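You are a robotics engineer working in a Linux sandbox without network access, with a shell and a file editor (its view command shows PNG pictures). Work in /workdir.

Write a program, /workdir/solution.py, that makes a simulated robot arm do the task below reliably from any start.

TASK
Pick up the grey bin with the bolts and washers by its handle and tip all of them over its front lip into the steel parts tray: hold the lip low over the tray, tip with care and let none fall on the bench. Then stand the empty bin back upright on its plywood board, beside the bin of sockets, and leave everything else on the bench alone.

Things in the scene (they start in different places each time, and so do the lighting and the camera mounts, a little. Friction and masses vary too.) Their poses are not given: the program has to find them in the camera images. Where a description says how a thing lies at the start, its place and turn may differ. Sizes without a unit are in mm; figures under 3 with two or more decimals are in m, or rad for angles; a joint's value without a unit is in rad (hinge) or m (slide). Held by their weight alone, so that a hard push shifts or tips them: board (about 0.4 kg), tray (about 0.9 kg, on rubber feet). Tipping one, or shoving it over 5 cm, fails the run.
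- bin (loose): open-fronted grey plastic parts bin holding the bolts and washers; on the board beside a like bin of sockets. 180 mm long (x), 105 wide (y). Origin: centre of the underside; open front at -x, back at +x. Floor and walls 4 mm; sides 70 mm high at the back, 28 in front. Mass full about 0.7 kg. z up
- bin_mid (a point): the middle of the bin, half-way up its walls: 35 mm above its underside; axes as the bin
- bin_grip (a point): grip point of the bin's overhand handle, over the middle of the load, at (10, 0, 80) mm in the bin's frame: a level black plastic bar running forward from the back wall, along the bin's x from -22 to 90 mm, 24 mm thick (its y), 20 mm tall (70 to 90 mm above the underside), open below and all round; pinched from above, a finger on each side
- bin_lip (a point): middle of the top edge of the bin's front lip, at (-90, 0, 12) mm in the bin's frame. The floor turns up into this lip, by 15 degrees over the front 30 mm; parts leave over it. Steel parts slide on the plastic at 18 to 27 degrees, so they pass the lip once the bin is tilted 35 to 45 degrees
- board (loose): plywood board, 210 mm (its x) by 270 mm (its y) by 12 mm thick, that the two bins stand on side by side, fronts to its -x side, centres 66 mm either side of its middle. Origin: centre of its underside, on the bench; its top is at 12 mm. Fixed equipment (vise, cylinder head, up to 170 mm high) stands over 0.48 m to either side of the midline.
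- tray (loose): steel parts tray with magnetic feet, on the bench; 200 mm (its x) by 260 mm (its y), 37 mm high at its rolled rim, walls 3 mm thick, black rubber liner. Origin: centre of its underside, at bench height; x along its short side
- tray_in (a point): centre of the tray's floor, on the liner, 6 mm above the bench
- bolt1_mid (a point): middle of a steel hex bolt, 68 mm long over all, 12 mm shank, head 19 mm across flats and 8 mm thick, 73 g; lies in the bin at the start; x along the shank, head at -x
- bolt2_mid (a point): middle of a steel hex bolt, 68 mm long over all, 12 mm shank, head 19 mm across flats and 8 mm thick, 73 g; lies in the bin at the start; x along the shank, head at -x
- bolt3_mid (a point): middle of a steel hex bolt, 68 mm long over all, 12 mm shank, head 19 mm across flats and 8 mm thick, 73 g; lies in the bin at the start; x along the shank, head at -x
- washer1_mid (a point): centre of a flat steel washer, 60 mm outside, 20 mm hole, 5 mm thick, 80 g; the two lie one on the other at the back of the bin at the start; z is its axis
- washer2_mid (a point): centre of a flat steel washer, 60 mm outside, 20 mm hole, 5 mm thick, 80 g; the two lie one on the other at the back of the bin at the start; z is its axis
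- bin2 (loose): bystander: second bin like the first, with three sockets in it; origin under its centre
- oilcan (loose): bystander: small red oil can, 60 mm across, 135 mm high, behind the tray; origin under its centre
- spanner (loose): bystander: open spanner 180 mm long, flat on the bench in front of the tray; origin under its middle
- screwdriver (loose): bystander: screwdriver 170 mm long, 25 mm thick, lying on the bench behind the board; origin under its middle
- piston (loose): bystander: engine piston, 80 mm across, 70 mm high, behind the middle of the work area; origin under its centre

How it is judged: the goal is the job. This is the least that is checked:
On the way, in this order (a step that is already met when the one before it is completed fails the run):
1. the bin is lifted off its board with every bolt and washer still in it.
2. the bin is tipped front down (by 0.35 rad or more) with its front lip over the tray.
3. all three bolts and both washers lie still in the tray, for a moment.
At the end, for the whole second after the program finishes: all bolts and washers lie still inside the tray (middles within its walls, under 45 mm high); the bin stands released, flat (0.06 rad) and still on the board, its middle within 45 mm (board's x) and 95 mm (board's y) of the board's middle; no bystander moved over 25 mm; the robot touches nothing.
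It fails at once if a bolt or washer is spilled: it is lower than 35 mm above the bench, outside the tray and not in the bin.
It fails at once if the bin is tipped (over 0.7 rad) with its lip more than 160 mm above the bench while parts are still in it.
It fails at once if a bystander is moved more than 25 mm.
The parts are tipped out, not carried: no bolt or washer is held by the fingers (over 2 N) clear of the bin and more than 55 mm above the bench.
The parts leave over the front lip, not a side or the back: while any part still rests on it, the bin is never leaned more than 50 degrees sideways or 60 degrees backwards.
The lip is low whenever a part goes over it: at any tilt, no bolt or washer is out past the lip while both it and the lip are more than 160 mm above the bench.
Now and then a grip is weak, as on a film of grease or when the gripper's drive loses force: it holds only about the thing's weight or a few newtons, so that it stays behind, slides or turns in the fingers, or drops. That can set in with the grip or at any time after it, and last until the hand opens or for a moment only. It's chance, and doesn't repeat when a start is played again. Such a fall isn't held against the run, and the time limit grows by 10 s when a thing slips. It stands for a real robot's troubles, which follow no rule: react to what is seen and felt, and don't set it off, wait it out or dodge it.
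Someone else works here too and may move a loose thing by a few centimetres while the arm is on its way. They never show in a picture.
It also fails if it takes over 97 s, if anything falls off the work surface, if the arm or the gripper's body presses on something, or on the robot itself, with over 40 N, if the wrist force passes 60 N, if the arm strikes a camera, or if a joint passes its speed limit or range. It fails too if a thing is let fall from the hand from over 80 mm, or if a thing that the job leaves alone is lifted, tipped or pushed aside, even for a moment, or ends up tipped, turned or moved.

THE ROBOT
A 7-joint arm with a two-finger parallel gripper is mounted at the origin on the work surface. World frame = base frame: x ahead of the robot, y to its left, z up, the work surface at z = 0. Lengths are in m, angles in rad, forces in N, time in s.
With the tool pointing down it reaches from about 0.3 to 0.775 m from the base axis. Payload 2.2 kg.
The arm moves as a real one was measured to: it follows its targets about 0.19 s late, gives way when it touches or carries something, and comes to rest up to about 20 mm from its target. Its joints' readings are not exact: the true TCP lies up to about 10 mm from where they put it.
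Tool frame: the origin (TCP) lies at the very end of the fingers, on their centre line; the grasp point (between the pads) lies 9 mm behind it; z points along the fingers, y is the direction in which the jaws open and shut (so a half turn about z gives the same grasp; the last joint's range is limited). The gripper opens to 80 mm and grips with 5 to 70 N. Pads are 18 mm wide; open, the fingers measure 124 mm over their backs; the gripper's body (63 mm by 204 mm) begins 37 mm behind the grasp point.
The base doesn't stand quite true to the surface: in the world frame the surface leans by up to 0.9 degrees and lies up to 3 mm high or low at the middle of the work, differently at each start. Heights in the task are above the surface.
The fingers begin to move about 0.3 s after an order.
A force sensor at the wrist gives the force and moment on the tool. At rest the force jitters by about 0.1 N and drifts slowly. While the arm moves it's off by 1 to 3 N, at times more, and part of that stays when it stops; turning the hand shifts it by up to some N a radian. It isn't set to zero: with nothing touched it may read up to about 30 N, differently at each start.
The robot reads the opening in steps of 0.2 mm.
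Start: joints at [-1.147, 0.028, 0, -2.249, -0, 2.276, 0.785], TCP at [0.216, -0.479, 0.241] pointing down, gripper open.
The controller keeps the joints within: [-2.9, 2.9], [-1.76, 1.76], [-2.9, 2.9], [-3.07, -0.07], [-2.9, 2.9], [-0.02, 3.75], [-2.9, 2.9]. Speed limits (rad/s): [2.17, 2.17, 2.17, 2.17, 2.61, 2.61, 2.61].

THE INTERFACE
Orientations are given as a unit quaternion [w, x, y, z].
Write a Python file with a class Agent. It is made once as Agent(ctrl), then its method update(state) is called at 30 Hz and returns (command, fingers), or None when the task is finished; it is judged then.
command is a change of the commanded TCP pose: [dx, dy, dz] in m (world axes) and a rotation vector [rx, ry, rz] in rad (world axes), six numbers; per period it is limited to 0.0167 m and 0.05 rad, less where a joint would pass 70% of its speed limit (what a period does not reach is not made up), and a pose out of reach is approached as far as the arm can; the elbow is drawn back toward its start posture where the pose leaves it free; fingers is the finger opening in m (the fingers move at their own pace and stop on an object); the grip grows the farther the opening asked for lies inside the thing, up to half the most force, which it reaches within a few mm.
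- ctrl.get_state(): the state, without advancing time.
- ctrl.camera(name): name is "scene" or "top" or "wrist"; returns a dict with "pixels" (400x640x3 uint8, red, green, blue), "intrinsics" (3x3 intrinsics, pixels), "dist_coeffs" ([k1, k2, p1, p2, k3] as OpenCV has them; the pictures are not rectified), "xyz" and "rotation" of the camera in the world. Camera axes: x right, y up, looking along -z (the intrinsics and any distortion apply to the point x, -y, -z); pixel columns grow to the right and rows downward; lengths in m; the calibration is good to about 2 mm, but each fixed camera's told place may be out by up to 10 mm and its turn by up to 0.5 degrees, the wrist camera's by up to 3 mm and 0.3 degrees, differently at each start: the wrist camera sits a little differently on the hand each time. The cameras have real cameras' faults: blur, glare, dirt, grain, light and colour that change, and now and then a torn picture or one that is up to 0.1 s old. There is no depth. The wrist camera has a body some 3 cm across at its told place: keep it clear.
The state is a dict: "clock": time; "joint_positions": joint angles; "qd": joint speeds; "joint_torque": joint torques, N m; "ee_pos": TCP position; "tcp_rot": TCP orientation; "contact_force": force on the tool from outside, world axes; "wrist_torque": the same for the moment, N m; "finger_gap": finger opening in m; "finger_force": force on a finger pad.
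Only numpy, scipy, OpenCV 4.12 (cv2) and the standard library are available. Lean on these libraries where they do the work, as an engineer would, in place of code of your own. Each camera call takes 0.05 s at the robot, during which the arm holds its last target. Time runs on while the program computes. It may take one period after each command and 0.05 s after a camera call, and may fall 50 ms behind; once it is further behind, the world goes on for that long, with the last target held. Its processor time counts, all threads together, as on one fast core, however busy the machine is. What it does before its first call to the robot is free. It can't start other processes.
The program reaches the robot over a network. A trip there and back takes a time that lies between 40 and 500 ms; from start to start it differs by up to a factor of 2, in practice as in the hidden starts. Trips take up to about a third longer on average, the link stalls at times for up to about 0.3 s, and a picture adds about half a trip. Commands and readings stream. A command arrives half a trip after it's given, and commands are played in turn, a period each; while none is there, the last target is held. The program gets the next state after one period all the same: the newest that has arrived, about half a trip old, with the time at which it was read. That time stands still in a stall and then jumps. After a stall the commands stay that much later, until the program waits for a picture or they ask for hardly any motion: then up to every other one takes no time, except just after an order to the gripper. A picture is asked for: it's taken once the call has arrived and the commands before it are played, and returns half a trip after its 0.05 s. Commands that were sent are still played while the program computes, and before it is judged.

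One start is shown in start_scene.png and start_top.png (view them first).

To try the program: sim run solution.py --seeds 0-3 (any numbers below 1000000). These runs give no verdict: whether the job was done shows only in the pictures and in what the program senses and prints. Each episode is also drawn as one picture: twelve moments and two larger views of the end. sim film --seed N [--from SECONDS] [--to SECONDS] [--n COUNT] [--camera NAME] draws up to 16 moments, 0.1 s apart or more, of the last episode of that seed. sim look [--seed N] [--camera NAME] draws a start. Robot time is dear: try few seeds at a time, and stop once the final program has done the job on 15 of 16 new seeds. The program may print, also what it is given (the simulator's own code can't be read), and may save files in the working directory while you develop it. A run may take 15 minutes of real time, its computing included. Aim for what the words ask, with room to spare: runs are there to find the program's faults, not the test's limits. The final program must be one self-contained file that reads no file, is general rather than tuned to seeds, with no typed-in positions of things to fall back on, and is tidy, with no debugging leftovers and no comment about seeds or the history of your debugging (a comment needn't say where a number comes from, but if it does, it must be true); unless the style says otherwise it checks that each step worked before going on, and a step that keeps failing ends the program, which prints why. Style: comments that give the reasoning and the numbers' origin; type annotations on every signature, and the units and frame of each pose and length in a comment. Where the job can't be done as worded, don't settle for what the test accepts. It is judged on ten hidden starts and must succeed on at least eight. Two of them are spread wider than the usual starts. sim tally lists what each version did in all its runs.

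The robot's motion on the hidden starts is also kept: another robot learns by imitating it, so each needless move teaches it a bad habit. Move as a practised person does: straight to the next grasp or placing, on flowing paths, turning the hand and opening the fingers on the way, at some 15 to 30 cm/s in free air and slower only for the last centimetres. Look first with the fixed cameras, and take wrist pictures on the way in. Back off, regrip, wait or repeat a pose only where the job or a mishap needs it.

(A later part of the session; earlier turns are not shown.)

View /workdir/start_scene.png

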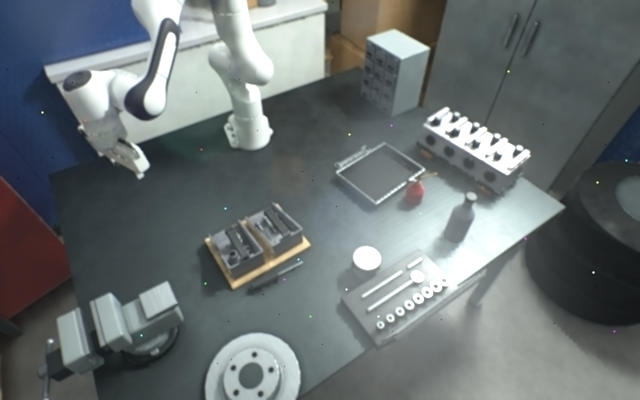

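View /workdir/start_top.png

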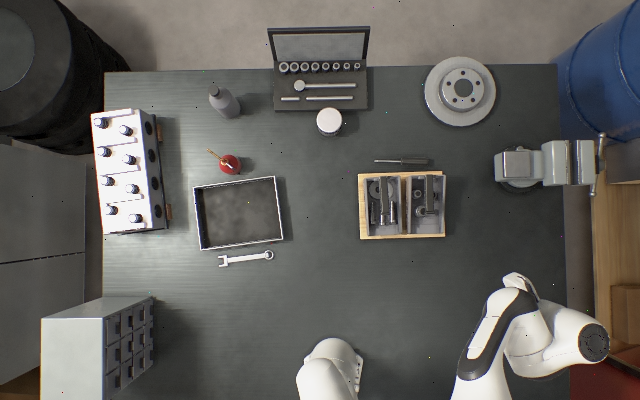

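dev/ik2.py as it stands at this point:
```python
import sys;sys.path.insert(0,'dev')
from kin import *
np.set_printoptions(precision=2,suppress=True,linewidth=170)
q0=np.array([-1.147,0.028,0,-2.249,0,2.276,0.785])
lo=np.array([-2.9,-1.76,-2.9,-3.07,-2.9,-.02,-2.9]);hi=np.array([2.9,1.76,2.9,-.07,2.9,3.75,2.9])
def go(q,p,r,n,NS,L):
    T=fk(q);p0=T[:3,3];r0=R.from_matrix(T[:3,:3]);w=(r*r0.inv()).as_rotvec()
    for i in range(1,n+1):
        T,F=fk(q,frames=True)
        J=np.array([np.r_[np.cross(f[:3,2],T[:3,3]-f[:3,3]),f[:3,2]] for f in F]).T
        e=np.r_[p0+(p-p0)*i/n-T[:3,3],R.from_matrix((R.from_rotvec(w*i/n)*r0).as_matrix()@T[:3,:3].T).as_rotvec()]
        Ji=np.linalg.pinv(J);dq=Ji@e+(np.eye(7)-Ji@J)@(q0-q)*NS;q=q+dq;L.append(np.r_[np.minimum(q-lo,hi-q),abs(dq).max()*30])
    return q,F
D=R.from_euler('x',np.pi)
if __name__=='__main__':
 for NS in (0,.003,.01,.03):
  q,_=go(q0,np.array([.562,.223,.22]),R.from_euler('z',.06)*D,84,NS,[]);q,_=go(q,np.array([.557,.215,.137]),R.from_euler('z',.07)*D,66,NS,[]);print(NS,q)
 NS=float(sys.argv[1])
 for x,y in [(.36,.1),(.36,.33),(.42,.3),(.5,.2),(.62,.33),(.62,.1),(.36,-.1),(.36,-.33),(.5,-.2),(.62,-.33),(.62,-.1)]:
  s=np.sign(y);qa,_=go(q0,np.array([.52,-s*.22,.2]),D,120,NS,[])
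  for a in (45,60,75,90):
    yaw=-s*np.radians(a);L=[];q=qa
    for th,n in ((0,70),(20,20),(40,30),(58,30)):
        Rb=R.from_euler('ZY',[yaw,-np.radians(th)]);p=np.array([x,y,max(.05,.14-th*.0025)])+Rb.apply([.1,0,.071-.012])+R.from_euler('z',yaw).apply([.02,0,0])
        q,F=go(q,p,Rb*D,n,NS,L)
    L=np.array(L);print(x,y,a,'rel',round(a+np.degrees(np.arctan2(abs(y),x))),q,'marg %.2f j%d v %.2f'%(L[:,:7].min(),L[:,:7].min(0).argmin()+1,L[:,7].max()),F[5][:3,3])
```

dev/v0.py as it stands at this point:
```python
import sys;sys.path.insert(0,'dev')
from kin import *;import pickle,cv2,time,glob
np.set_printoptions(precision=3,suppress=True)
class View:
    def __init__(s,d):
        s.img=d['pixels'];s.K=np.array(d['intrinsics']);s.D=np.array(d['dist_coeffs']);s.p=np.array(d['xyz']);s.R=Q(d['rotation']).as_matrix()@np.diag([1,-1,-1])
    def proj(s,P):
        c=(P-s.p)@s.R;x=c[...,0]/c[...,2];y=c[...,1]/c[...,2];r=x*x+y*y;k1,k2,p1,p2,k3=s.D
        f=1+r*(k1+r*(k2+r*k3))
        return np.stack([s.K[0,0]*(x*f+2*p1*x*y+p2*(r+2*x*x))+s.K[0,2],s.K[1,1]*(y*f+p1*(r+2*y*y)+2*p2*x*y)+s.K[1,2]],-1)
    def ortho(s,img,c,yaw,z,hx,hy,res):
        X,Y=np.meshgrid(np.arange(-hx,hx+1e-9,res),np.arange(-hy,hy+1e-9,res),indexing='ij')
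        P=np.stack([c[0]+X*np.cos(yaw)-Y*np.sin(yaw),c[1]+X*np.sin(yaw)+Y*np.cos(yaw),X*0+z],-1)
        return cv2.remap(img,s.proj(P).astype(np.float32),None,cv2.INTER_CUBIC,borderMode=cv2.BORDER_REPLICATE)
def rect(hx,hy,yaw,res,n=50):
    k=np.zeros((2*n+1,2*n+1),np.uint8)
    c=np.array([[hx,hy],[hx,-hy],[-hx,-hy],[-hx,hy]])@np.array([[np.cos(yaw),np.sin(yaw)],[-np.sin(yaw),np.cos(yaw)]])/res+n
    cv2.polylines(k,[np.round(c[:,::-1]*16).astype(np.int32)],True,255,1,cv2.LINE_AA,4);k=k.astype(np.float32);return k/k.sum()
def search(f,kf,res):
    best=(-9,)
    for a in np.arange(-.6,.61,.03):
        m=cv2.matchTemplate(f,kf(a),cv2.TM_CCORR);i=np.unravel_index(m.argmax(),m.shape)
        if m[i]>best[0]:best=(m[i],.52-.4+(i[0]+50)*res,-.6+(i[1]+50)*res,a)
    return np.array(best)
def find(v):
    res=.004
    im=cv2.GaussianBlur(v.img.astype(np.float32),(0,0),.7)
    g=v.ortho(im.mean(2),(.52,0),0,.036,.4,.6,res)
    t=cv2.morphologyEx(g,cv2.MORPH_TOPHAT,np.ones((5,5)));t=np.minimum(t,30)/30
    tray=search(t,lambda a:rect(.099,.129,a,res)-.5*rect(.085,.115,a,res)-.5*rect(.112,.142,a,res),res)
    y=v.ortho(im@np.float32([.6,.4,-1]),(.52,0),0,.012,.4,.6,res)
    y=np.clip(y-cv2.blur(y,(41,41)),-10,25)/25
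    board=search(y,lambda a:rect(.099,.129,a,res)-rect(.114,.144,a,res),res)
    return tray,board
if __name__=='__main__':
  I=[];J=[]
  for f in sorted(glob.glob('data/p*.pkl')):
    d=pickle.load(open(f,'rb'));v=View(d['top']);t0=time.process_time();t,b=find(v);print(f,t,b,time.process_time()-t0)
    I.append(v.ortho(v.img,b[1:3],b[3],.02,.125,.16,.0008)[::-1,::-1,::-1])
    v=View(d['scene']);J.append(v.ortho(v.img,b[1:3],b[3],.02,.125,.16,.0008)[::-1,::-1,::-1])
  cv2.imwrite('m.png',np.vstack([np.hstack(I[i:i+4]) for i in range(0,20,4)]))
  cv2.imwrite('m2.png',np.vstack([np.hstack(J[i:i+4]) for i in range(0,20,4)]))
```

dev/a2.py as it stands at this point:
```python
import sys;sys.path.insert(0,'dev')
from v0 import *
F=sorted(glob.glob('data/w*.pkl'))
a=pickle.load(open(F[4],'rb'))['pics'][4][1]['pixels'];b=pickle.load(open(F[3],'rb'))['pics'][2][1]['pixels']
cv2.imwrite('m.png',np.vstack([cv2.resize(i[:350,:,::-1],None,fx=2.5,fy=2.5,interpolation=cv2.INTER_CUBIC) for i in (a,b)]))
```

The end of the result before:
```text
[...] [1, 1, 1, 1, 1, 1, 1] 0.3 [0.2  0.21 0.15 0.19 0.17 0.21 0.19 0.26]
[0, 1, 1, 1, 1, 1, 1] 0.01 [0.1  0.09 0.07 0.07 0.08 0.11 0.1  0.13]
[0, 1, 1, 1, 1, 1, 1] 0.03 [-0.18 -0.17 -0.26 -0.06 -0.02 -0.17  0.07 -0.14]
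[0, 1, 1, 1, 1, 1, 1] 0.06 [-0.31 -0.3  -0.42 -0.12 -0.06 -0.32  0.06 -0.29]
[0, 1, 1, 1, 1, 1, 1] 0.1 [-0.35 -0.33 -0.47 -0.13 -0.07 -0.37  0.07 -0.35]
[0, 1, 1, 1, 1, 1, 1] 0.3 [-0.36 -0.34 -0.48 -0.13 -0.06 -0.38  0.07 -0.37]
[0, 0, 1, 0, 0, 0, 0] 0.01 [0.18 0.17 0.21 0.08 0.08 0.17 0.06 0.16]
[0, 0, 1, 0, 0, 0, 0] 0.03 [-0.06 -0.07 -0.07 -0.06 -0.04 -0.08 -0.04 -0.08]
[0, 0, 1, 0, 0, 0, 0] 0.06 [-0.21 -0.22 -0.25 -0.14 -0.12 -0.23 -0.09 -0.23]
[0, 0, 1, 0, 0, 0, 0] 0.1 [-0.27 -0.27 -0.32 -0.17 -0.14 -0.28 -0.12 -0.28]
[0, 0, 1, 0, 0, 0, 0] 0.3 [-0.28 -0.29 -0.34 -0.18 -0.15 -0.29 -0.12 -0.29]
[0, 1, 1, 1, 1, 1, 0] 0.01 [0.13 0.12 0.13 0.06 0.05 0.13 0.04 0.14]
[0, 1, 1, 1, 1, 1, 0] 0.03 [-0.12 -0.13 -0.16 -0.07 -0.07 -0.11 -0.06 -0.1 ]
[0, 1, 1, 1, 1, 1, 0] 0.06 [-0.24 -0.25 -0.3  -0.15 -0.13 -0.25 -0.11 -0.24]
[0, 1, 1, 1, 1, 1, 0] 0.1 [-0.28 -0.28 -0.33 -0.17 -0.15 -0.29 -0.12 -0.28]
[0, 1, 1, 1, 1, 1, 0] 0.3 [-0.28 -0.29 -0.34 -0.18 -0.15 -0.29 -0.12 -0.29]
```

```bash
cd /workdir; sed -i 's/@(q0-q)\*NS/@((q0-q)*np.eye(7)[2])*NS/' dev/ik2.py; cat > dev/ik4.py <<'E'
import sys;sys.path.insert(0,'dev')
from ik2 import *
NS=.022
for x,y in [(.35,.1),(.35,.34),(.42,.3),(.5,.2),(.63,.34),(.63,.1),(.35,-.1),(.35,-.34),(.5,-.2),(.63,-.34),(.63,-.1)]:
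  s=np.sign(y);qa,_=go(q0,np.array([.52,-s*.22,.2]),D,120,NS,[])
  for a in (45,60,75,90,100):
    yaw=np.radians(a);L=[];q=qa;g=np.array([x,y,0])+R.from_euler('z',yaw).apply([.04,0,0])
    for th,z,n in ((0,.215,70),(20,.17,20),(40,.168,40),(58,.168,30),(58,.2,20),(0,.215,40)):
        Rb=R.from_euler('ZY',[yaw,-np.radians(th)])
        q,F=go(q,g+[0,0,z]+Rb.apply([0,0,-.009]),Rb*D,n,NS,L)
        if th==58:qq=q;FF=F
    L=np.array(L);print(x,y,a,'rel',round(a-np.degrees(np.arctan2(y,x))),qq,'marg %.2f j%d v %.2f'%(L[:,:7].min(),L[:,:7].min(0).argmin()+1,L[:,7].max()),FF[5][:3,3])
E
python3 dev/ik4.py
```

```text
0.35 0.1 45 rel 29 [ 0.34 -0.3  -0.11 -2.88  2.23  2.58 -1.87] marg 0.18 j4 v 3.05 [0.25 0.06 0.38]
0.35 0.1 60 rel 44 [ 0.29 -0.29 -0.15 -2.88  1.83  2.42 -1.75] marg 0.19 j4 v 1.79 [0.26 0.04 0.37]
0.35 0.1 75 rel 59 [ 0.22 -0.24 -0.16 -2.84  1.5   2.24 -1.71] marg 0.23 j4 v 1.38 [0.27 0.02 0.37]
0.35 0.1 90 rel 74 [ 0.16 -0.17 -0.16 -2.76  1.24  2.06 -1.73] marg 0.25 j4 v 1.06 [ 0.3  -0.    0.37]
0.35 0.1 100 rel 84 [ 0.12 -0.11 -0.14 -2.7   1.09  1.96 -1.76] marg 0.26 j4 v 0.91 [ 0.32 -0.01  0.37]
0.35 0.34 45 rel 1 [ 0.91  0.32 -0.16 -2.71 -0.06  4.04  0.85] marg -0.37 j6 v 11.97 [0.22 0.2  0.24]
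0.35 0.34 60 rel 16 [-0.43  0.64  1.14 -2.72 -0.01  3.9   0.09] marg -0.22 j6 v 1.23 [0.21 0.22 0.25]
0.35 0.34 75 rel 31 [ 0.46  0.04  0.29 -2.51  2.15  2.58 -1.78] marg 0.52 j4 v 2.75 [0.28 0.26 0.37]
0.35 0.34 90 rel 46 [ 0.46  0.05  0.22 -2.51  1.8   2.41 -1.67] marg 0.51 j4 v 1.91 [0.29 0.24 0.37]
0.35 0.34 100 rel 56 [ 0.45  0.07  0.19 -2.48  1.59  2.29 -1.65] marg 0.49 j4 v 1.59 [0.31 0.23 0.37]
0.42 0.3 45 rel 9 [ 0.18  0.37  0.36 -2.62 -0.21  3.96  0.68] marg -0.27 j6 v 3.63 [0.28 0.18 0.24]
0.42 0.3 60 rel 24 [-0.73  0.92  1.34 -2.63  0.22  3.73 -0.4 ] marg -0.04 j6 v 1.73 [0.27 0.21 0.28]
0.42 0.3 75 rel 39 [ 0.22  0.12  0.35 -2.42  1.91  2.52 -1.69] marg 0.63 j4 v 2.17 [0.34 0.22 0.37]
0.42 0.3 90 rel 54 [ 0.24  0.14  0.26 -2.4   1.59  2.33 -1.62] marg 0.61 j4 v 1.59 [0.36 0.2  0.37]
0.42 0.3 100 rel 64 [ 0.24  0.17  0.23 -2.36  1.41  2.21 -1.61] marg 0.60 j4 v 1.36 [0.38 0.19 0.36]
0.5 0.2 45 rel 23 [-0.85  0.8   1.2  -2.56  0.02  3.71 -0.13] marg -0.02 j6 v 1.21 [0.33 0.13 0.26]
0.5 0.2 60 rel 38 [-0.11  0.18  0.46 -2.35  1.92  2.57 -1.69] marg 0.71 j4 v 2.19 [0.4  0.14 0.37]
0.5 0.2 75 rel 53 [-0.03  0.19  0.31 -2.33  1.6   2.37 -1.6 ] marg 0.74 j4 v 1.57 [0.41 0.11 0.36]
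0.5 0.2 90 rel 68 [-0.02  0.23  0.25 -2.27  1.32  2.18 -1.58] marg 0.74 j4 v 1.25 [0.44 0.09 0.36]
0.5 0.2 100 rel 78 [-0.02  0.28  0.22 -2.21  1.17  2.05 -1.58] marg 0.72 j4 v 1.12 [0.46 0.09 0.36]
0.63 0.34 45 rel 17 [-0.08  0.8   0.61 -1.91 -0.26  3.52  0.45] marg 0.19 j6 v 1.37 [0.48 0.23 0.24]
0.63 0.34 60 rel 32 [-0.4   1.    1.04 -1.91  0.07  3.28 -0.3 ] marg 0.43 j6 v 1.28 [0.48 0.24 0.28]
0.63 0.34 75 rel 47 [-0.37  0.91  1.02 -1.81  0.68  2.92 -0.96] marg 0.76 j2 v 1.21 [0.51 0.24 0.32]
0.63 0.34 90 rel 62 [-0.14  0.75  0.67 -1.69  0.91  2.47 -1.17] marg 0.88 j4 v 1.13 [0.55 0.22 0.34]
0.63 0.34 100 rel 72 [-0.05  0.75  0.54 -1.6   0.87  2.25 -1.21] marg 0.88 j4 v 1.07 [0.57 0.21 0.34]
0.63 0.1 45 rel 36 [-0.97  0.99  1.25 -2.19  0.4   3.33 -0.7 ] marg 0.38 j6 v 1.43 [0.47 0.06 0.3 ]
0.63 0.1 60 rel 51 [-0.58  0.53  0.75 -2.02  1.33  2.64 -1.42] marg 0.93 j4 v 1.31 [0.51 0.04 0.35]
0.63 0.1 75 rel 66 [-0.39  0.49  0.46 -1.95  1.17  2.31 -1.4 ] marg 0.92 j4 v 1.00 [0.53 0.01 0.35]
0.63 0.1 90 rel 81 [-0.32  0.55  0.36 -1.83  0.99  2.06 -1.42] marg 0.92 j4 v 0.86 [ 0.56 -0.01  0.35]
0.63 0.1 100 rel 91 [-0.29  0.6   0.31 -1.73  0.87  1.9  -1.44] marg 0.92 j4 v 0.84 [ 0.58 -0.02  0.36]
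0.35 -0.1 45 rel 61 [-0.16 -0.24 -0.34 -2.84  1.45  2.26 -1.71] marg 0.22 j4 v 1.51 [ 0.24 -0.13  0.37]
0.35 -0.1 60 rel 76 [-0.24 -0.16 -0.32 -2.75  1.2   2.07 -1.73] marg 0.24 j4 v 1.20 [ 0.26 -0.16  0.37]
0.35 -0.1 75 rel 91 [-0.3  -0.08 -0.28 -2.65  0.99  1.9  -1.78] marg 0.25 j4 v 0.97 [ 0.28 -0.18  0.37]
0.35 -0.1 90 rel 106 [-0.32 -0.   -0.25 -2.55  0.81  1.75 -1.86] marg 0.25 j4 v 0.98 [ 0.31 -0.2   0.38]
0.35 -0.1 100 rel 116 [-0.33  0.05 -0.22 -2.48  0.7   1.67 -1.91] marg 0.23 j4 v 1.06 [ 0.33 -0.2   0.38]
0.35 -0.34 45 rel 89 [-0.92  0.21 -0.08 -2.28  1.07  1.88 -1.69] marg 0.52 j4 v 1.13 [ 0.24 -0.37  0.37]
0.35 -0.34 60 rel 104 [-0.92  0.28 -0.09 -2.16  0.88  1.71 -1.75] marg 0.50 j4 v 1.09 [ 0.26 -0.4   0.37]
0.35 -0.34 75 rel 119 [-0.9   0.35 -0.09 -2.04  0.71  1.56 -1.84] marg 0.48 j4 v 1.09 [ 0.28 -0.42  0.37]
0.35 -0.34 90 rel 134 [-0.87  0.42 -0.09 -1.92  0.55  1.43 -1.94] marg 0.46 j4 v 1.21 [ 0.31 -0.44  0.38]
0.35 -0.34 100 rel 144 [-0.83  0.46 -0.09 -1.85  0.44  1.36 -2.03] marg 0.45 j4 v 1.29 [ 0.34 -0.44  0.38]
0.5 -0.2 45 rel 67 [-0.63  0.22  0.09 -2.28  1.37  2.17 -1.58] marg 0.79 j4 v 1.27 [ 0.38 -0.23  0.36]
0.5 -0.2 60 rel 82 [-0.65  0.29  0.07 -2.18  1.14  1.98 -1.6 ] marg 0.77 j4 v 1.10 [ 0.4  -0.26  0.36]
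0.5 -0.2 75 rel 97 [-0.65  0.36  0.05 -2.05  0.95  1.79 -1.65] marg 0.75 j4 v 1.06 [ 0.42 -0.28  0.37]
0.5 -0.2 90 rel 112 [-0.63  0.44  0.04 -1.92  0.77  1.62 -1.72] marg 0.73 j4 v 1.04 [ 0.45 -0.3   0.37]
0.5 -0.2 100 rel 122 [-0.61  0.49  0.04 -1.82  0.66  1.51 -1.78] marg 0.71 j4 v 1.11 [ 0.47 -0.31  0.37]
0.63 -0.34 45 rel 73 [-0.88  0.71  0.31 -1.56  1.    2.13 -1.27] marg 0.91 j4 v 0.94 [ 0.49 -0.37  0.34]
0.63 -0.34 60 rel 88 [-0.84  0.81  0.25 -1.38  0.86  1.85 -1.31] marg 0.90 j2 v 0.94 [ 0.51 -0.4   0.35]
0.63 -0.34 75 rel 103 [-0.8   0.94  0.21 -1.12  0.74  1.57 -1.35] marg 0.76 j2 v 1.05 [ 0.53 -0.43  0.35]
0.63 -0.34 90 rel 118 [-0.75  1.22  0.2  -0.61  0.63  1.2  -1.36] marg 0.50 j2 v 2.31 [ 0.56 -0.45  0.35]
0.63 -0.34 100 rel 128 [-38.81   7.38  27.1   -1.56  -2.95  -7.81  -2.85] marg -36.23 j1 v 848.99 [ 0.57 -0.35  0.37]
0.63 -0.1 45 rel 54 [-0.64  0.45  0.44 -2.    1.4   2.47 -1.44] marg 0.93 j4 v 1.23 [ 0.5  -0.13  0.36]
0.63 -0.1 60 rel 69 [-0.58  0.48  0.32 -1.93  1.18  2.22 -1.42] marg 0.93 j4 v 0.97 [ 0.51 -0.16  0.35]
0.63 -0.1 75 rel 84 [-0.55  0.55  0.26 -1.8   0.99  1.98 -1.44] marg 0.93 j4 v 0.86 [ 0.53 -0.19  0.36]
0.63 -0.1 90 rel 99 [-0.52  0.64  0.21 -1.64  0.83  1.75 -1.49] marg 0.93 j4 v 0.94 [ 0.56 -0.21  0.36]
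0.63 -0.1 100 rel 109 [-0.5   0.7   0.19 -1.51  0.73  1.59 -1.53] marg 0.93 j4 v 1.01 [ 0.58 -0.22  0.36]
```

```bash
cd /workdir; cat > dev/vision.py <<'E'
"""Tip a bin of bolts and washers into a parts tray and stand it back on its board.

The top camera finds the board and the tray. The wrist camera measures the bin on the way in,
and again in the hand; its pose comes from the same joint readings as the TCP's, so their common
error cancels. The bin is poured along the tray's long side: tipping it toward the robot's base
would take joint 6 past its limit.

Units are m, rad, N and s. Frames: world (robot base), tool (TCP), bin (origin under its middle,
lip at -x, z up). A Pose is a 4x4 matrix from the frame of a thing to the world, unless said.
"""
from __future__ import annotations

from collections import deque
from dataclasses import dataclass
from typing import Any, Callable, Generator, Iterable, Optional, Sequence

import cv2
import numpy as np
from scipy.spatial.transform import Rotation

cv2.setNumThreads(1)  # all threads' time is charged, so more of them gain nothing

Array = np.ndarray
Pose = np.ndarray

# ---- Sizes from the task description (m; bin frame, or height above the bench) ----
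GRIP = np.array([0.010, 0.0, 0.080])
LIP = np.array([-0.090, 0.0, 0.012])
HANDLE_BOX = np.array([[-0.022, -0.012, 0.070], [0.090, 0.012, 0.090]])
HANDLE_WIDTH = 0.024
BOARD_HALF, BOARD_TOP, SLOT_Y = (0.105, 0.135), 0.012, 0.066
TRAY_HALF, TRAY_RIM = (0.100, 0.130), 0.037
PAD_DEPTH = 0.009  # grasp point behind the TCP
EQUIPMENT_Y = 0.48  # fixed equipment stands beyond this, either side of the midline


# ------------------------------------------------------------------ geometry
def make_pose(xyz: Sequence[float], yaw: float = 0.0, tilt: float = 0.0) -> Pose:
    """Pose at xyz (m), turned by yaw about z, then tipped by tilt so that -x goes down (rad)."""
    cy, sy, ct, st = np.cos(yaw), np.sin(yaw), np.cos(tilt), np.sin(tilt)
    return np.array([[cy * ct, -sy, -cy * st, xyz[0]], [sy * ct, cy, -sy * st, xyz[1]],
                     [st, 0.0, ct, xyz[2]], [0.0, 0.0, 0.0, 1.0]])


def quat_pose(xyz: Array, quat: Array) -> Pose:
    """Pose from a position (m) and a quaternion [w, x, y, z]."""
    pose = make_pose(xyz)
    pose[:3, :3] = Rotation.from_quat(quat, scalar_first=True).as_matrix()
    return pose


def apply(pose: Pose, points: Array) -> Array:
    """Points (m) of the pose's own frame, in its parent frame."""
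    return points @ pose[:3, :3].T + pose[:3, 3]


def yaw_of(pose: Pose) -> float:
    return float(np.arctan2(pose[1, 0], pose[0, 0]))


def lean_of(pose: Pose) -> float:
    """Angle (rad) between the pose's z axis and its parent's."""
    return float(np.arccos(np.clip(pose[2, 2], -1.0, 1.0)))


def nudged(pose: Pose, twist: Array) -> Pose:
    """The pose shifted by twist[:3] (m) and turned about its origin by twist[3:] (rad), world axes."""
    out = pose.copy()
    out[:3, 3] += twist[:3]
    out[:3, :3] = cv2.Rodrigues(np.asarray(twist[3:], float))[0] @ pose[:3, :3]
    return out


def twist_between(start: Pose, end: Pose) -> Array:
    """The twist with which `nudged` takes start to end."""
    turn = Rotation.from_matrix(end[:3, :3] @ start[:3, :3].T).as_rotvec()
    return np.r_[end[:3, 3] - start[:3, 3], turn]


# ---------------------------------------------------------------- perception
class Picture:
    """A camera picture with the lens distortion removed, and the camera's pose."""

    def __init__(self, shot: dict[str, Any]) -> None:
        self.k = np.asarray(shot["intrinsics"], float)
        self.rgb = cv2.undistort(shot["pixels"], self.k, np.asarray(shot["dist_coeffs"], float))
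        self.pose = quat_pose(shot["xyz"], shot["rotation"]) @ np.diag([1.0, -1.0, -1.0, 1.0])
        self.matrix = self.k @ np.linalg.inv(self.pose)[:3]  # world (m) to pixels

    def project(self, points: Array) -> Array:
        """Pixels of world points (m)."""
        ray = points @ self.matrix[:, :3].T + self.matrix[:, 3]
        return ray[..., :2] / np.maximum(ray[..., 2:], 1e-3)

    def in_frame(self, pixels: Array) -> Array:
        return np.all((pixels > 4) & (pixels < np.array(self.rgb.shape[1::-1]) - 5), axis=-1)

    def smooth(self, sigma: float) -> Array:
        return cv2.GaussianBlur(self.rgb.astype(np.float32), (0, 0), sigma)

    def plan(self, image: Array, plane: Pose, half: Sequence[int], cell: float) -> Array:
        """The image as laid on the plane's xy: rows along x, `half` cells of `cell` m each way."""
        grid = np.array([[0, cell, -half[0] * cell], [cell, 0, -half[1] * cell], [0, 0, 0], [0, 0, 1]])
        return cv2.warpPerspective(image, self.matrix @ plane @ grid, (2 * half[1] + 1, 2 * half[0] + 1),
                                   flags=cv2.INTER_LINEAR | cv2.WARP_INVERSE_MAP,
                                   borderMode=cv2.BORDER_REPLICATE)


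def sample(image: Array, pixels: Array) -> Array:
    """Image values at a 2-D array of pixel positions; zero outside the image."""
    return cv2.remap(image, pixels.astype(np.float32), None, cv2.INTER_LINEAR)


@dataclass
class Found:
    """A thing's pose (world) and how well the picture supports it, from 0 to 1."""
    pose: Pose
    score: float


def outline_kernel(half: Sequence[float], rings: Iterable[tuple[float, float]], yaw: float,
                   cell: float, radius: int) -> Array:
    """Weighted outlines of a turned rectangle; each ring is (offset from its edge in m, weight)."""
    kernel = np.zeros((2 * radius + 1, 2 * radius + 1), np.float32)
    for offset, weight in rings:
        corners = np.array([[1, 1], [1, -1], [-1, -1], [-1, 1]]) * np.add(half, offset)
        cells = corners @ make_pose((0, 0, 0), yaw)[:2, :2].T / cell + radius
        line = np.zeros(kernel.shape, np.uint8)
        cv2.polylines(line, [np.round(cells[:, ::-1] * 16).astype(np.int32)], True, 255, 1, cv2.LINE_AA, 4)
        kernel += np.float32(weight / line.sum()) * line
    return kernel


def find_outline(pic: Picture, evidence: Array, half: Sequence[float], height: float,
                 rings: Sequence[tuple[float, float]], near: Optional[Pose]) -> Found:
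    """Best place on the bench for a level rectangle at `height` (m) in an evidence image.

    The search covers the arm's whole reach, or 80 mm around `near`, and then is refined.
    """
    if near is None:
        xy, yaw, first = np.array([0.52, 0.0]), 0.0, (0.004, (60, 105), np.arange(-0.72, 0.73, 0.04))
    else:
        xy, yaw, first = near[:2, 3], yaw_of(near), (0.004, (20, 20), np.arange(-0.32, 0.33, 0.04))
    score = 0.0
    for cell, span, turns in (first, (0.002, (4, 4), np.arange(-0.03, 0.031, 0.01))):
        radius = int(0.19 / cell)  # the half diagonal of the outermost ring
        plan = pic.plan(evidence, make_pose((*xy, height)), np.add(span, radius), cell)
        votes = np.array([cv2.matchTemplate(plan, outline_kernel(half, rings, yaw + turn, cell, radius),
                                            cv2.TM_CCORR) for turn in turns])
        best = np.unravel_index(votes.argmax(), votes.shape)
        xy, yaw, score = xy + np.subtract(best[1:], span) * cell, yaw + turns[best[0]], float(votes[best])
    return Found(make_pose((*xy, 0.0), yaw), score)


def find_tray(pic: Picture, near: Optional[Pose] = None) -> Found:
    """The tray's rolled rim is a thin bright line; capping its contrast keeps glints from deciding."""
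    ridge = cv2.morphologyEx(pic.smooth(0.7).mean(axis=2), cv2.MORPH_TOPHAT, np.ones((7, 7), np.uint8))
    rings = ((-0.001, 1.0), (-0.015, -0.5), (0.012, -0.5))
    return find_outline(pic, np.minimum(ridge / 30, 1), TRAY_HALF, TRAY_RIM, rings, near)


def find_board(pic: Picture, near: Optional[Pose] = None) -> Found:
    """Plywood is yellower than its surroundings just inside the board's outline, and not outside."""
    yellow = pic.smooth(0.7) @ np.float32([0.6, 0.4, -1.0])
    evidence = np.clip((yellow - cv2.blur(yellow, (51, 51))) / 25, -0.4, 1)
    return find_outline(pic, evidence, BOARD_HALF, BOARD_TOP, ((-0.005, 1.0), (0.006, -1.0)), near)


def slot_pose(board: Pose, side: int) -> Pose:
    """Where a bin stands on the board's +y (side 1) or -y (side -1) half."""
    return board @ make_pose((0.0, side * SLOT_Y, BOARD_TOP))


def bin_edges() -> tuple[Array, Array]:
    """Points (m, bin frame) on the bin's edges that show from above, and the edges' directions.

    The walls end in a flange that, as measured in wrist pictures, is 7 mm wide; the handle's
    edges are rounded, so its outline lies about 1 mm inside its corners.
    """
    lines = [((-90, -42, 12), (-90, 42, 12), 12), ((-23, -10, 90), (-23, 10, 90), 6)]  # lip, handle's end
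    for s in (-1, 1):
        lines += [((-84, s * 48.5, 29.4), (82, s * 48.5, 68.1), 16), ((-84, s * 55.5, 29.4), (82, s * 55.5, 68.1), 16),
                  ((-15, s * 11.3, 89.3), (75, s * 11.3, 89.3), 12),
                  ((86, s * 27, 70), (86, s * 46, 70), 5), ((93, s * 20, 70), (93, s * 50, 70), 7)]  # back wall
    points = np.vstack([np.linspace(a, b, n) for a, b, n in lines]) / 1000
    along = np.vstack([np.tile(np.subtract(b, a) / np.linalg.norm(np.subtract(b, a)), (n, 1)) for a, b, n in lines])
    return points, along


EDGE_POINTS, EDGE_DIRECTIONS = bin_edges()


def behind_handle(eye: Array, points: Array, margin: float) -> Array:
    """Which points the handle, grown by `margin`, hides from the eye (all m, bin frame)."""
    box = HANDLE_BOX + np.array([[-margin], [margin]])
    crossings = (box[:, None, :] - eye) / (points.reshape(-1, 3) - eye + 1e-9)
    enter, leave = crossings.min(axis=0).max(axis=1), crossings.max(axis=0).min(axis=1)
    return ((enter < leave) & (enter < 0.95)).reshape(points.shape[:-1])


class BinFitter:
    """Fits the bin's edge model to one wrist picture."""

    def __init__(self, pic: Picture) -> None:
        self.pic = pic
        smooth = pic.smooth(1.0)
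        self.gx, self.gy = (cv2.Sobel(smooth, cv2.CV_32F, *order, scale=1 / 8) for order in ((1, 0), (0, 1)))
        mean = np.full((1, 3), 1 / 3, np.float32)
        xx, yy, xy = (cv2.transform(a * b, mean) for a, b in ((self.gx, self.gx), (self.gy, self.gy), (self.gx, self.gy)))
        self.grain = max(float(np.median((xx + yy)[::4, ::4])) ** 0.5, 0.8)  # grey levels per pixel
        # Edge direction as a doubled angle: blind to contrast and its sign, and zero on average in grain.
        self.field = cv2.GaussianBlur(np.dstack([xx - yy, 2 * xy]) / (xx + yy + 9 * self.grain ** 2)[..., None], (0, 0), 2.5)

    def _edges(self, pose: Pose) -> tuple[Array, Array, Array]:
        """The model's visible points (m, world), their pixels and their normals in the picture."""
        points = apply(pose, EDGE_POINTS)
        pixels = self.pic.project(points)
        along = self.pic.project(apply(pose, EDGE_POINTS + 1e-3 * EDGE_DIRECTIONS)) - pixels
        normals = along[:, ::-1] * (1, -1) / (np.linalg.norm(along, axis=1, keepdims=True) + 1e-9)
        eye = apply(np.linalg.inv(pose), self.pic.pose[:3, 3])
        seen = self.pic.in_frame(pixels) & ~behind_handle(eye, EDGE_POINTS, 0.0)
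        return points[seen], pixels[seen], normals[seen]

    def _nearest_edges(self, pixels: Array, normals: Array, reach: int) -> tuple[Array, Array]:
        """Offset (pixels) along each normal to the likeliest edge within reach, and its weight."""
        steps = np.arange(-reach - 1, reach + 2)
        line = pixels[:, None] + steps[:, None] * normals[:, None]
        gx, gy = sample(self.gx, line), sample(self.gy, line)
        nx, ny = normals.T[:, :, None, None]
        across = np.sqrt(((gx * nx + gy * ny) ** 2).mean(axis=2))
        lengthwise = np.sqrt(((gx * ny - gy * nx) ** 2).mean(axis=2))[:, 1:-1]
        before, here, after = across[:, :-2], across[:, 1:-1], across[:, 2:]
        weight = here ** 2 / (here ** 2 + 4 * lengthwise ** 2 + 4 * self.grain ** 2) * ((here >= before) & (here > after))
        offset = steps[1:-1] + 0.5 * (after - before) / np.maximum(2 * here - before - after, 1e-6)
        pick = np.arange(len(pixels)), (weight * np.exp(-0.5 * (steps[1:-1] / reach) ** 2)).argmax(axis=1)
        return np.clip(offset[pick], -reach, reach), weight[pick]

    def refine(self, start: Pose, freedom: Array) -> Found:
        """Gauss-Newton on the edge offsets; `freedom` is the expected size of the twist from start."""
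        pose, score = start, 0.0
        for reach in (8, 6, 4, 3, 3, 2, 2):
            points, pixels, normals = self._edges(pose)
            if len(points) < 40:
                return Found(start, 0.0)
            offset, weight = self._nearest_edges(pixels, normals, reach)
            weight = weight / (1 + (2 * offset / reach) ** 2)
            score = float(weight.mean())
            moves = [np.broadcast_to(axis, points.shape) for axis in np.eye(3)]
            moves += [np.cross(axis, points - pose[:3, 3]) for axis in np.eye(3)]
            jacobian = ((self.pic.project(points + 1e-4 * np.array(moves)) - pixels) * normals).sum(axis=2).T / 1e-4
            prior = 4 / freedom ** 2  # errors along one edge go together, so the pixels count for less
            pose = nudged(pose, np.linalg.solve(jacobian.T * weight @ jacobian + np.diag(prior),
                                                jacobian.T @ (weight * offset) - prior * twist_between(start, pose)))
        return Found(pose, score)

    def search(self, guesses: Iterable[Pose], shifts: Array, freedom: Array) -> Found:
        """Try every guess with every shift (m, world), and refine the five most promising."""
        peaks = []
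        for guess in guesses:
            points, _, normals = self._edges(guess)
            if len(points) >= 40:
                field = sample(self.field, self.pic.project(points[::2] + shifts[:, None]))
                nx, ny = normals[::2].T
                votes = field[..., 0] @ (nx * nx - ny * ny) + field[..., 1] @ (2 * nx * ny)
                peaks.append((votes.max(), nudged(guess, np.r_[shifts[votes.argmax()], 0, 0, 0])))
        peaks.sort(key=lambda peak: -peak[0])
        fits = [self.refine(pose, freedom) for _, pose in peaks[:5]]
        return max(fits, key=lambda fit: fit.score, default=Found(np.eye(4), 0.0))

    def standing(self, guess: Pose, reach: float, turn: float) -> Found:
        """An upright bin within `reach` (m) and `turn` (rad) of the guess."""
        steps = np.arange(-reach, reach + 1e-6, 0.003)
        shifts = np.stack(np.meshgrid(steps, steps, [0.0]), axis=-1).reshape(-1, 3)
        guesses = [nudged(guess, np.array([0, 0, 0, 0, 0, yaw])) for yaw in np.arange(-turn, turn + 1e-6, 0.04)]
        return self.search(guesses, shifts, np.array([0.02, 0.02, 0.01, 0.01, 0.01, 0.1]))


def bolt_evidence(pic: Picture, bin_pose: Pose) -> float:
    """Contrast (relative to the floor) of the best lengthwise bright ridge in the bin's front half.

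    A bolt's shank makes one over its whole length; the round sockets and the shadows do not.
    """
    cell, half = 0.001, (26, 50)
    plane = make_pose((-0.018, 0.0, 0.013))  # bin frame: level with the upper side of the shanks
    plan = pic.plan(pic.smooth(0.7).mean(axis=2), bin_pose @ plane, half, cell)
    plan = cv2.GaussianBlur(plan, (0, 0), sigmaX=1.5, sigmaY=3.0)
    ridge = plan - np.maximum(np.roll(plan, 7, axis=1), np.roll(plan, -7, axis=1))
    ridge = cv2.dilate(ridge, np.ones((1, 5), np.uint8))  # a bolt may lie a little askew
    x, y = np.meshgrid(*(np.arange(-n, n + 1) * cell for n in half), indexing="ij")
    points = apply(plane, np.dstack([x, y, 0 * x]))
    eye = apply(np.linalg.inv(bin_pose), pic.pose[:3, 3])
    y_at_flange = y + (eye[1] - y) * (0.055 - 0.013) / (eye[2] - 0.013)
    seen = (np.abs(y) < 0.040) & (np.abs(y_at_flange) < 0.044) & ~behind_handle(eye, points, 0.002)
    return float(np.quantile(ridge * seen, 0.25, axis=0).max() / np.median(plan))
E
cat > dev/t1.py <<'E'
import sys;sys.path.insert(0,'dev')
from vision import *
import vision,pickle,glob,time
np.set_printoptions(precision=3,suppress=True,linewidth=170)
truth=[1,1,-1,-1,1,-1,-1,1,-1,1,-1,1,-1,-1,1,1,-1,-1,1,1]
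for f,tr in zip(sorted(glob.glob('data/p*.pkl')),truth):
    d=pickle.load(open(f,'rb'));t0=time.process_time();p=Picture(d['top']);t=find_tray(p);b=find_board(p);dt=time.process_time()-t0
    s=Picture(d['scene']);t2=find_tray(s);b2=find_board(s)
    print(f,'%.2f %.2f | %.2f %.2f'%(t.score,b.score,t2.score,b2.score),twist_between(t.pose,t2.pose)[[0,1,5]],twist_between(b.pose,b2.pose)[[0,1,5]],np.array([bolt_evidence(p,slot_pose(b.pose,k)) for k in (tr,-tr)]),'%.2f'%dt)
def draw(p,fits):
    im=np.ascontiguousarray(p.rgb[...,::-1])
    for f in fits:
        for u in p.project(apply(f.pose,EDGE_POINTS)): cv2.circle(im,tuple(np.round(np.clip(u,-999,999)*8).astype(int)),8,(0,0,255),-1,cv2.LINE_AA,3)
    return im
I=[];res=[]
for f in sorted(glob.glob('data/w*.pkl')):
    d=pickle.load(open(f,'rb'));b=find_board(Picture(d['pics'][0][1]))
    for j in (2,3,4):
        t0=time.process_time();p=Picture(d['pics'][j][1]);F=BinFitter(p);fits=[F.standing(slot_pose(b.pose,k),.045,.2) for k in (d['side'],-d['side'])];dt=time.process_time()-t0
        print(j,*['%.2f %s %.3f |'%(x.score,twist_between(slot_pose(b.pose,k),x.pose)*1e3,bolt_evidence(p,x.pose)) for x,k in zip(fits,(d['side'],-d['side']))],'%.2f %.1f'%(dt,F.grain))
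        if j==2:I.append(draw(p,fits))
        for x in fits:
          if x.score>.4:
            pts,px,n=F._edges(x.pose);o,w=F._nearest_edges(px,n,4);loc=apply(np.linalg.inv(x.pose),pts)
            res+= [(int(np.abs(EDGE_POINTS-l).sum(1).argmin()),oo*np.linalg.norm(q-p.pose[:3,3])/391*1e3,ww) for l,oo,ww,q in zip(loc,o,w,pts)]
res=np.array(res);i=0
for n in [12,6]+[16,16,12,5,7]*2:
    m=(res[:,0]>=i)&(res[:,0]<i+n);print(EDGE_POINTS[i],np.quantile(res[m,1],[.25,.5,.75]),res[m,2].mean().round(2));i+=n
cv2.imwrite('m.png',np.vstack([np.hstack(I[i:i+2]) for i in range(0,8,2)]))
E
OMP_NUM_THREADS=1 OPENBLAS_NUM_THREADS=1 python3 dev/t1.py
```

View /workdir/m.png

```text
data/p000.pkl 0.96 0.62 | 0.79 0.34 [ 0.016 -0.016 -0.01 ] [ 0.026 -0.026 -0.01 ] [0.04 0.05] 0.10
data/p001.pkl 0.79 0.71 | 0.63 0.45 [-0.044 -0.508  0.08 ] [0.    0.004 0.01 ] [0.813 0.   ] 0.09
data/p002.pkl 0.90 0.68 | 0.82 0.41 [0.01  0.002 0.01 ] [ 0.008 -0.008  0.01 ] [0.39  0.024] 0.09
data/p003.pkl 0.89 0.65 | 0.74 0.33 [-0.058 -0.524 -0.29 ] [-0.01  -0.004  0.   ] [0.243 0.   ] 0.09
data/p004.pkl 0.94 0.87 | 0.75 0.35 [ 0.01  -0.446  0.01 ] [ 0.002 -0.008  0.02 ] [0.277 0.   ] 0.09
data/p005.pkl 0.97 0.58 | 0.66 0.50 [-0.002 -0.008  0.02 ] [ 0.014 -0.01   0.01 ] [0.596 0.034] 0.10
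data/p006.pkl 0.97 0.81 | 0.84 0.36 [-0.006  0.008  0.   ] [-0.004  0.006  0.01 ] [0.347 0.   ] 0.09
data/p007.pkl 0.82 0.68 | 0.54 0.40 [-0.034 -0.4    0.02 ] [0.006 0.    0.03 ] [0.162 0.015] 0.09
data/p008.pkl 0.95 0.79 | 0.70 0.45 [ 0.016 -0.006  0.   ] [ 0.022 -0.006 -0.01 ] [0.366 0.048] 0.09
data/p009.pkl 0.72 0.37 | 0.87 0.49 [-0.012  0.    -0.01 ] [-0.02 -0.01  0.01] [0.143 0.   ] 0.09
data/p010.pkl 0.97 0.80 | 0.83 0.44 [ 0.006 -0.008  0.   ] [ 0.012 -0.016  0.   ] [0.343 0.   ] 0.09
data/p011.pkl 0.90 0.70 | 0.77 0.38 [ 0.088 -0.386 -0.3  ] [0.008 0.004 0.   ] [0.242 0.   ] 0.09
data/p012.pkl 0.96 0.86 | 0.88 0.38 [ 0.01  -0.012  0.   ] [ 0.02  -0.022 -0.01 ] [0.297 0.   ] 0.09
data/p013.pkl 0.83 0.86 | 0.66 0.47 [ 0.054 -0.604  0.14 ] [ 0.002 -0.01  -0.01 ] [0.477 0.03 ] 0.09
data/p014.pkl 0.94 0.60 | 0.86 0.35 [-0.002  0.     0.   ] [ 0.01  -0.008 -0.01 ] [0.219 0.   ] 0.09
data/p015.pkl 0.89 0.81 | 0.67 0.47 [ 0.004 -0.006  0.   ] [ 0.01  -0.006  0.01 ] [0.194 0.066] 0.09
data/p016.pkl 0.84 0.65 | 0.71 0.29 [0.012 0.016 0.01 ] [0.022 0.01  0.01 ] [0.189 0.026] 0.09
data/p017.pkl 0.90 0.83 | 0.66 0.49 [-0.052 -0.482 -0.1  ] [ 0.022 -0.016  0.01 ] [0.439 0.   ] 0.09
data/p018.pkl 0.96 0.48 | 0.89 0.40 [0.008 0.    0.01 ] [ 0.016 -0.008  0.   ] [0.129 0.   ] 0.09
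data/p019.pkl 0.96 0.91 | 0.85 0.34 [-0.018 -0.01   0.01 ] [-0.008 -0.014  0.01 ] [0.441 0.   ] 0.09
2 0.65 [  7.138  -7.911   2.501  -5.778   9.434 -18.762] 0.028 | 0.63 [  7.874  -4.199  -1.068  -4.67   -0.39  -44.53 ] 0.628 | 0.10 0.8
3 0.62 [  3.695  -7.898   1.283  -9.686 -13.785 -20.209] 0.121 | 0.67 [  6.961  -4.51    1.201  -5.253 -16.711 -50.591] 0.700 | 0.08 1.0
4 0.59 [  2.731  -7.795   1.704 -11.22   -5.17  -21.585] 0.132 | 0.69 [  6.435  -4.24    0.917  -6.087 -13.272 -50.851] 0.597 | 0.08 1.2
2 0.65 [ 15.297 -12.12    1.522  -5.359 -10.524  25.688] 0.248 | 0.74 [  8.94  -11.087  -1.015   2.415  -8.402  56.796] 0.405 | 0.09 1.3
3 0.57 [  8.171 -13.346   1.44  -12.149 -11.098  21.706] 0.142 | 0.63 [  5.685 -10.038  -2.783   6.136  -1.344  60.96 ] 0.440 | 0.08 1.6
4 0.56 [  8.326 -13.229   1.409 -11.963 -15.558  22.668] 0.149 | 0.69 [  5.479 -10.256  -2.551   0.893  -4.557  59.594] 0.423 | 0.07 1.6
2 0.57 [  0.787  12.4    -1.465   0.243   2.216 -14.43 ] 0.063 | 0.60 [ 15.067   7.112   3.869  -8.784  -3.042 -38.428] 0.410 | 0.08 1.3
3 0.54 [  6.011  11.496   4.803  11.311  -0.158 -19.842] 0.000 | 0.51 [ 12.432   6.364   1.958  -8.996  -0.813 -36.701] 0.206 | 0.07 1.3
4 0.54 [  6.314  11.615   4.926  12.986  -4.259 -20.687] 0.001 | 0.49 [  7.106  -2.011  -4.945   7.256   5.914 -41.245] 0.276 | 0.07 1.4
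2 0.60 [ 8.843 -6.19   1.918 -2.637  1.537 16.405] 0.659 | 0.54 [  9.011  -8.768  -1.072 -10.523   2.613 -26.27 ] 0.038 | 0.08 1.6
3 0.57 [ 7.414 -5.381  1.421 -4.372 -3.99  18.877] 1.234 | 0.47 [27.959 19.649  4.178 -0.261 -1.686 15.335] 0.147 | 0.08 1.6
4 0.56 [ 7.233 -5.227  1.698 -7.    -5.25  17.319] 1.126 | 0.48 [  6.771  -2.954   5.578  -0.32   -0.576 -33.582] 0.027 | 0.07 1.7
2 0.58 [ -1.875  -9.978  -1.298  -2.318   0.957 -31.628] 0.106 | 0.59 [  2.148 -10.257   0.578 -14.196  -1.209 -10.109] 0.721 | 0.09 1.1
3 0.54 [  0.861  -9.46   -0.266  -7.278  -3.783 -32.987] 0.024 | 0.52 [  2.352  -9.383   1.081 -12.584   2.618  -6.874] 0.725 | 0.09 1.4
4 0.53 [  0.681  -9.113  -0.191  -6.62   -3.202 -34.721] 0.025 | 0.52 [  2.573  -8.749   0.733  -9.451  -2.485 -10.03 ] 0.785 | 0.08 1.5
2 0.61 [20.793 -5.139 -0.38  -7.188  5.534 22.262] 0.092 | 0.51 [  9.955  -3.346  -3.402   0.182  14.864 -31.207] 1.033 | 0.08 1.3
3 0.54 [ 11.159  -4.329  -2.965 -14.41   -8.828  22.533] 0.195 | 0.56 [ 22.315  -1.615   3.669  -0.154  -0.545 -26.631] 0.713 | 0.07 1.5
4 0.53 [ 19.318  -4.399  -0.568 -13.487  -5.076  19.932] 0.000 | 0.55 [31.973 24.631  4.071  0.057 -0.504 13.522] 0.462 | 0.07 1.6
2 0.60 [ -3.293 -20.423   1.891 -12.869 -10.202   9.177] 0.442 | 0.68 [ -3.452 -16.944  -0.604  -6.549   3.355 -50.012] 0.075 | 0.09 1.0
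3 0.51 [ -8.808 -20.091   2.164 -15.366   0.439   9.523] 0.161 | 0.51 [ -4.208 -15.302  -0.374  -4.102   1.813 -49.92 ] 0.049 | 0.09 1.3
4 0.42 [ -8.966 -20.979   0.073   0.142   6.877   3.843] 0.223 | 0.48 [ -7.374 -15.704  -0.619  -5.641   5.26  -46.304] 0.054 | 0.09 1.4
2 0.57 [ 11.594 -13.874   3.253  -7.904 -12.078 -44.951] 0.749 | 0.59 [  7.85   -9.031   1.674   0.452 -12.989   2.43 ] 0.117 | 0.09 1.0
3 0.46 [  3.101 -11.918   1.892  -9.105  -2.133 -40.442] 0.319 | 0.62 [  5.783  -9.874   4.319 -11.617  -8.625   2.778] 0.051 | 0.08 1.3
4 0.44 [  3.484 -13.126   1.016  -5.894   2.43  -65.375] 0.515 | 0.56 [  3.181  -7.877   0.52   -1.474 -11.142   5.267] 0.019 | 0.08 1.5
[-0.09  -0.042  0.012] [-0.317  0.008  0.555] 0.84
[-0.023 -0.01   0.09 ] [-0.357 -0.041  0.134] 0.83
[-0.084 -0.049  0.029] [-0.102  0.085  0.339] 0.72
[-0.084 -0.056  0.029] [-0.53  -0.151  0.083] 0.88
[-0.015 -0.011  0.089] [-0.327  0.115  0.584] 0.81
[ 0.086 -0.027  0.07 ] [-0.721 -0.179  0.028] 0.72
[ 0.093 -0.02   0.07 ] [-0.114  0.109  0.587] 0.75
[-0.084  0.049  0.029] [-0.404 -0.152  0.018] 0.88
[-0.084  0.056  0.029] [-0.197  0.051  0.282] 0.8
[-0.015  0.011  0.089] [-0.278  0.201  0.66 ] 0.84
[0.086 0.027 0.07 ] [-0.311 -0.078  0.147] 0.81
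[0.093 0.02  0.07 ] [-0.903 -0.222  0.224] 0.75
```

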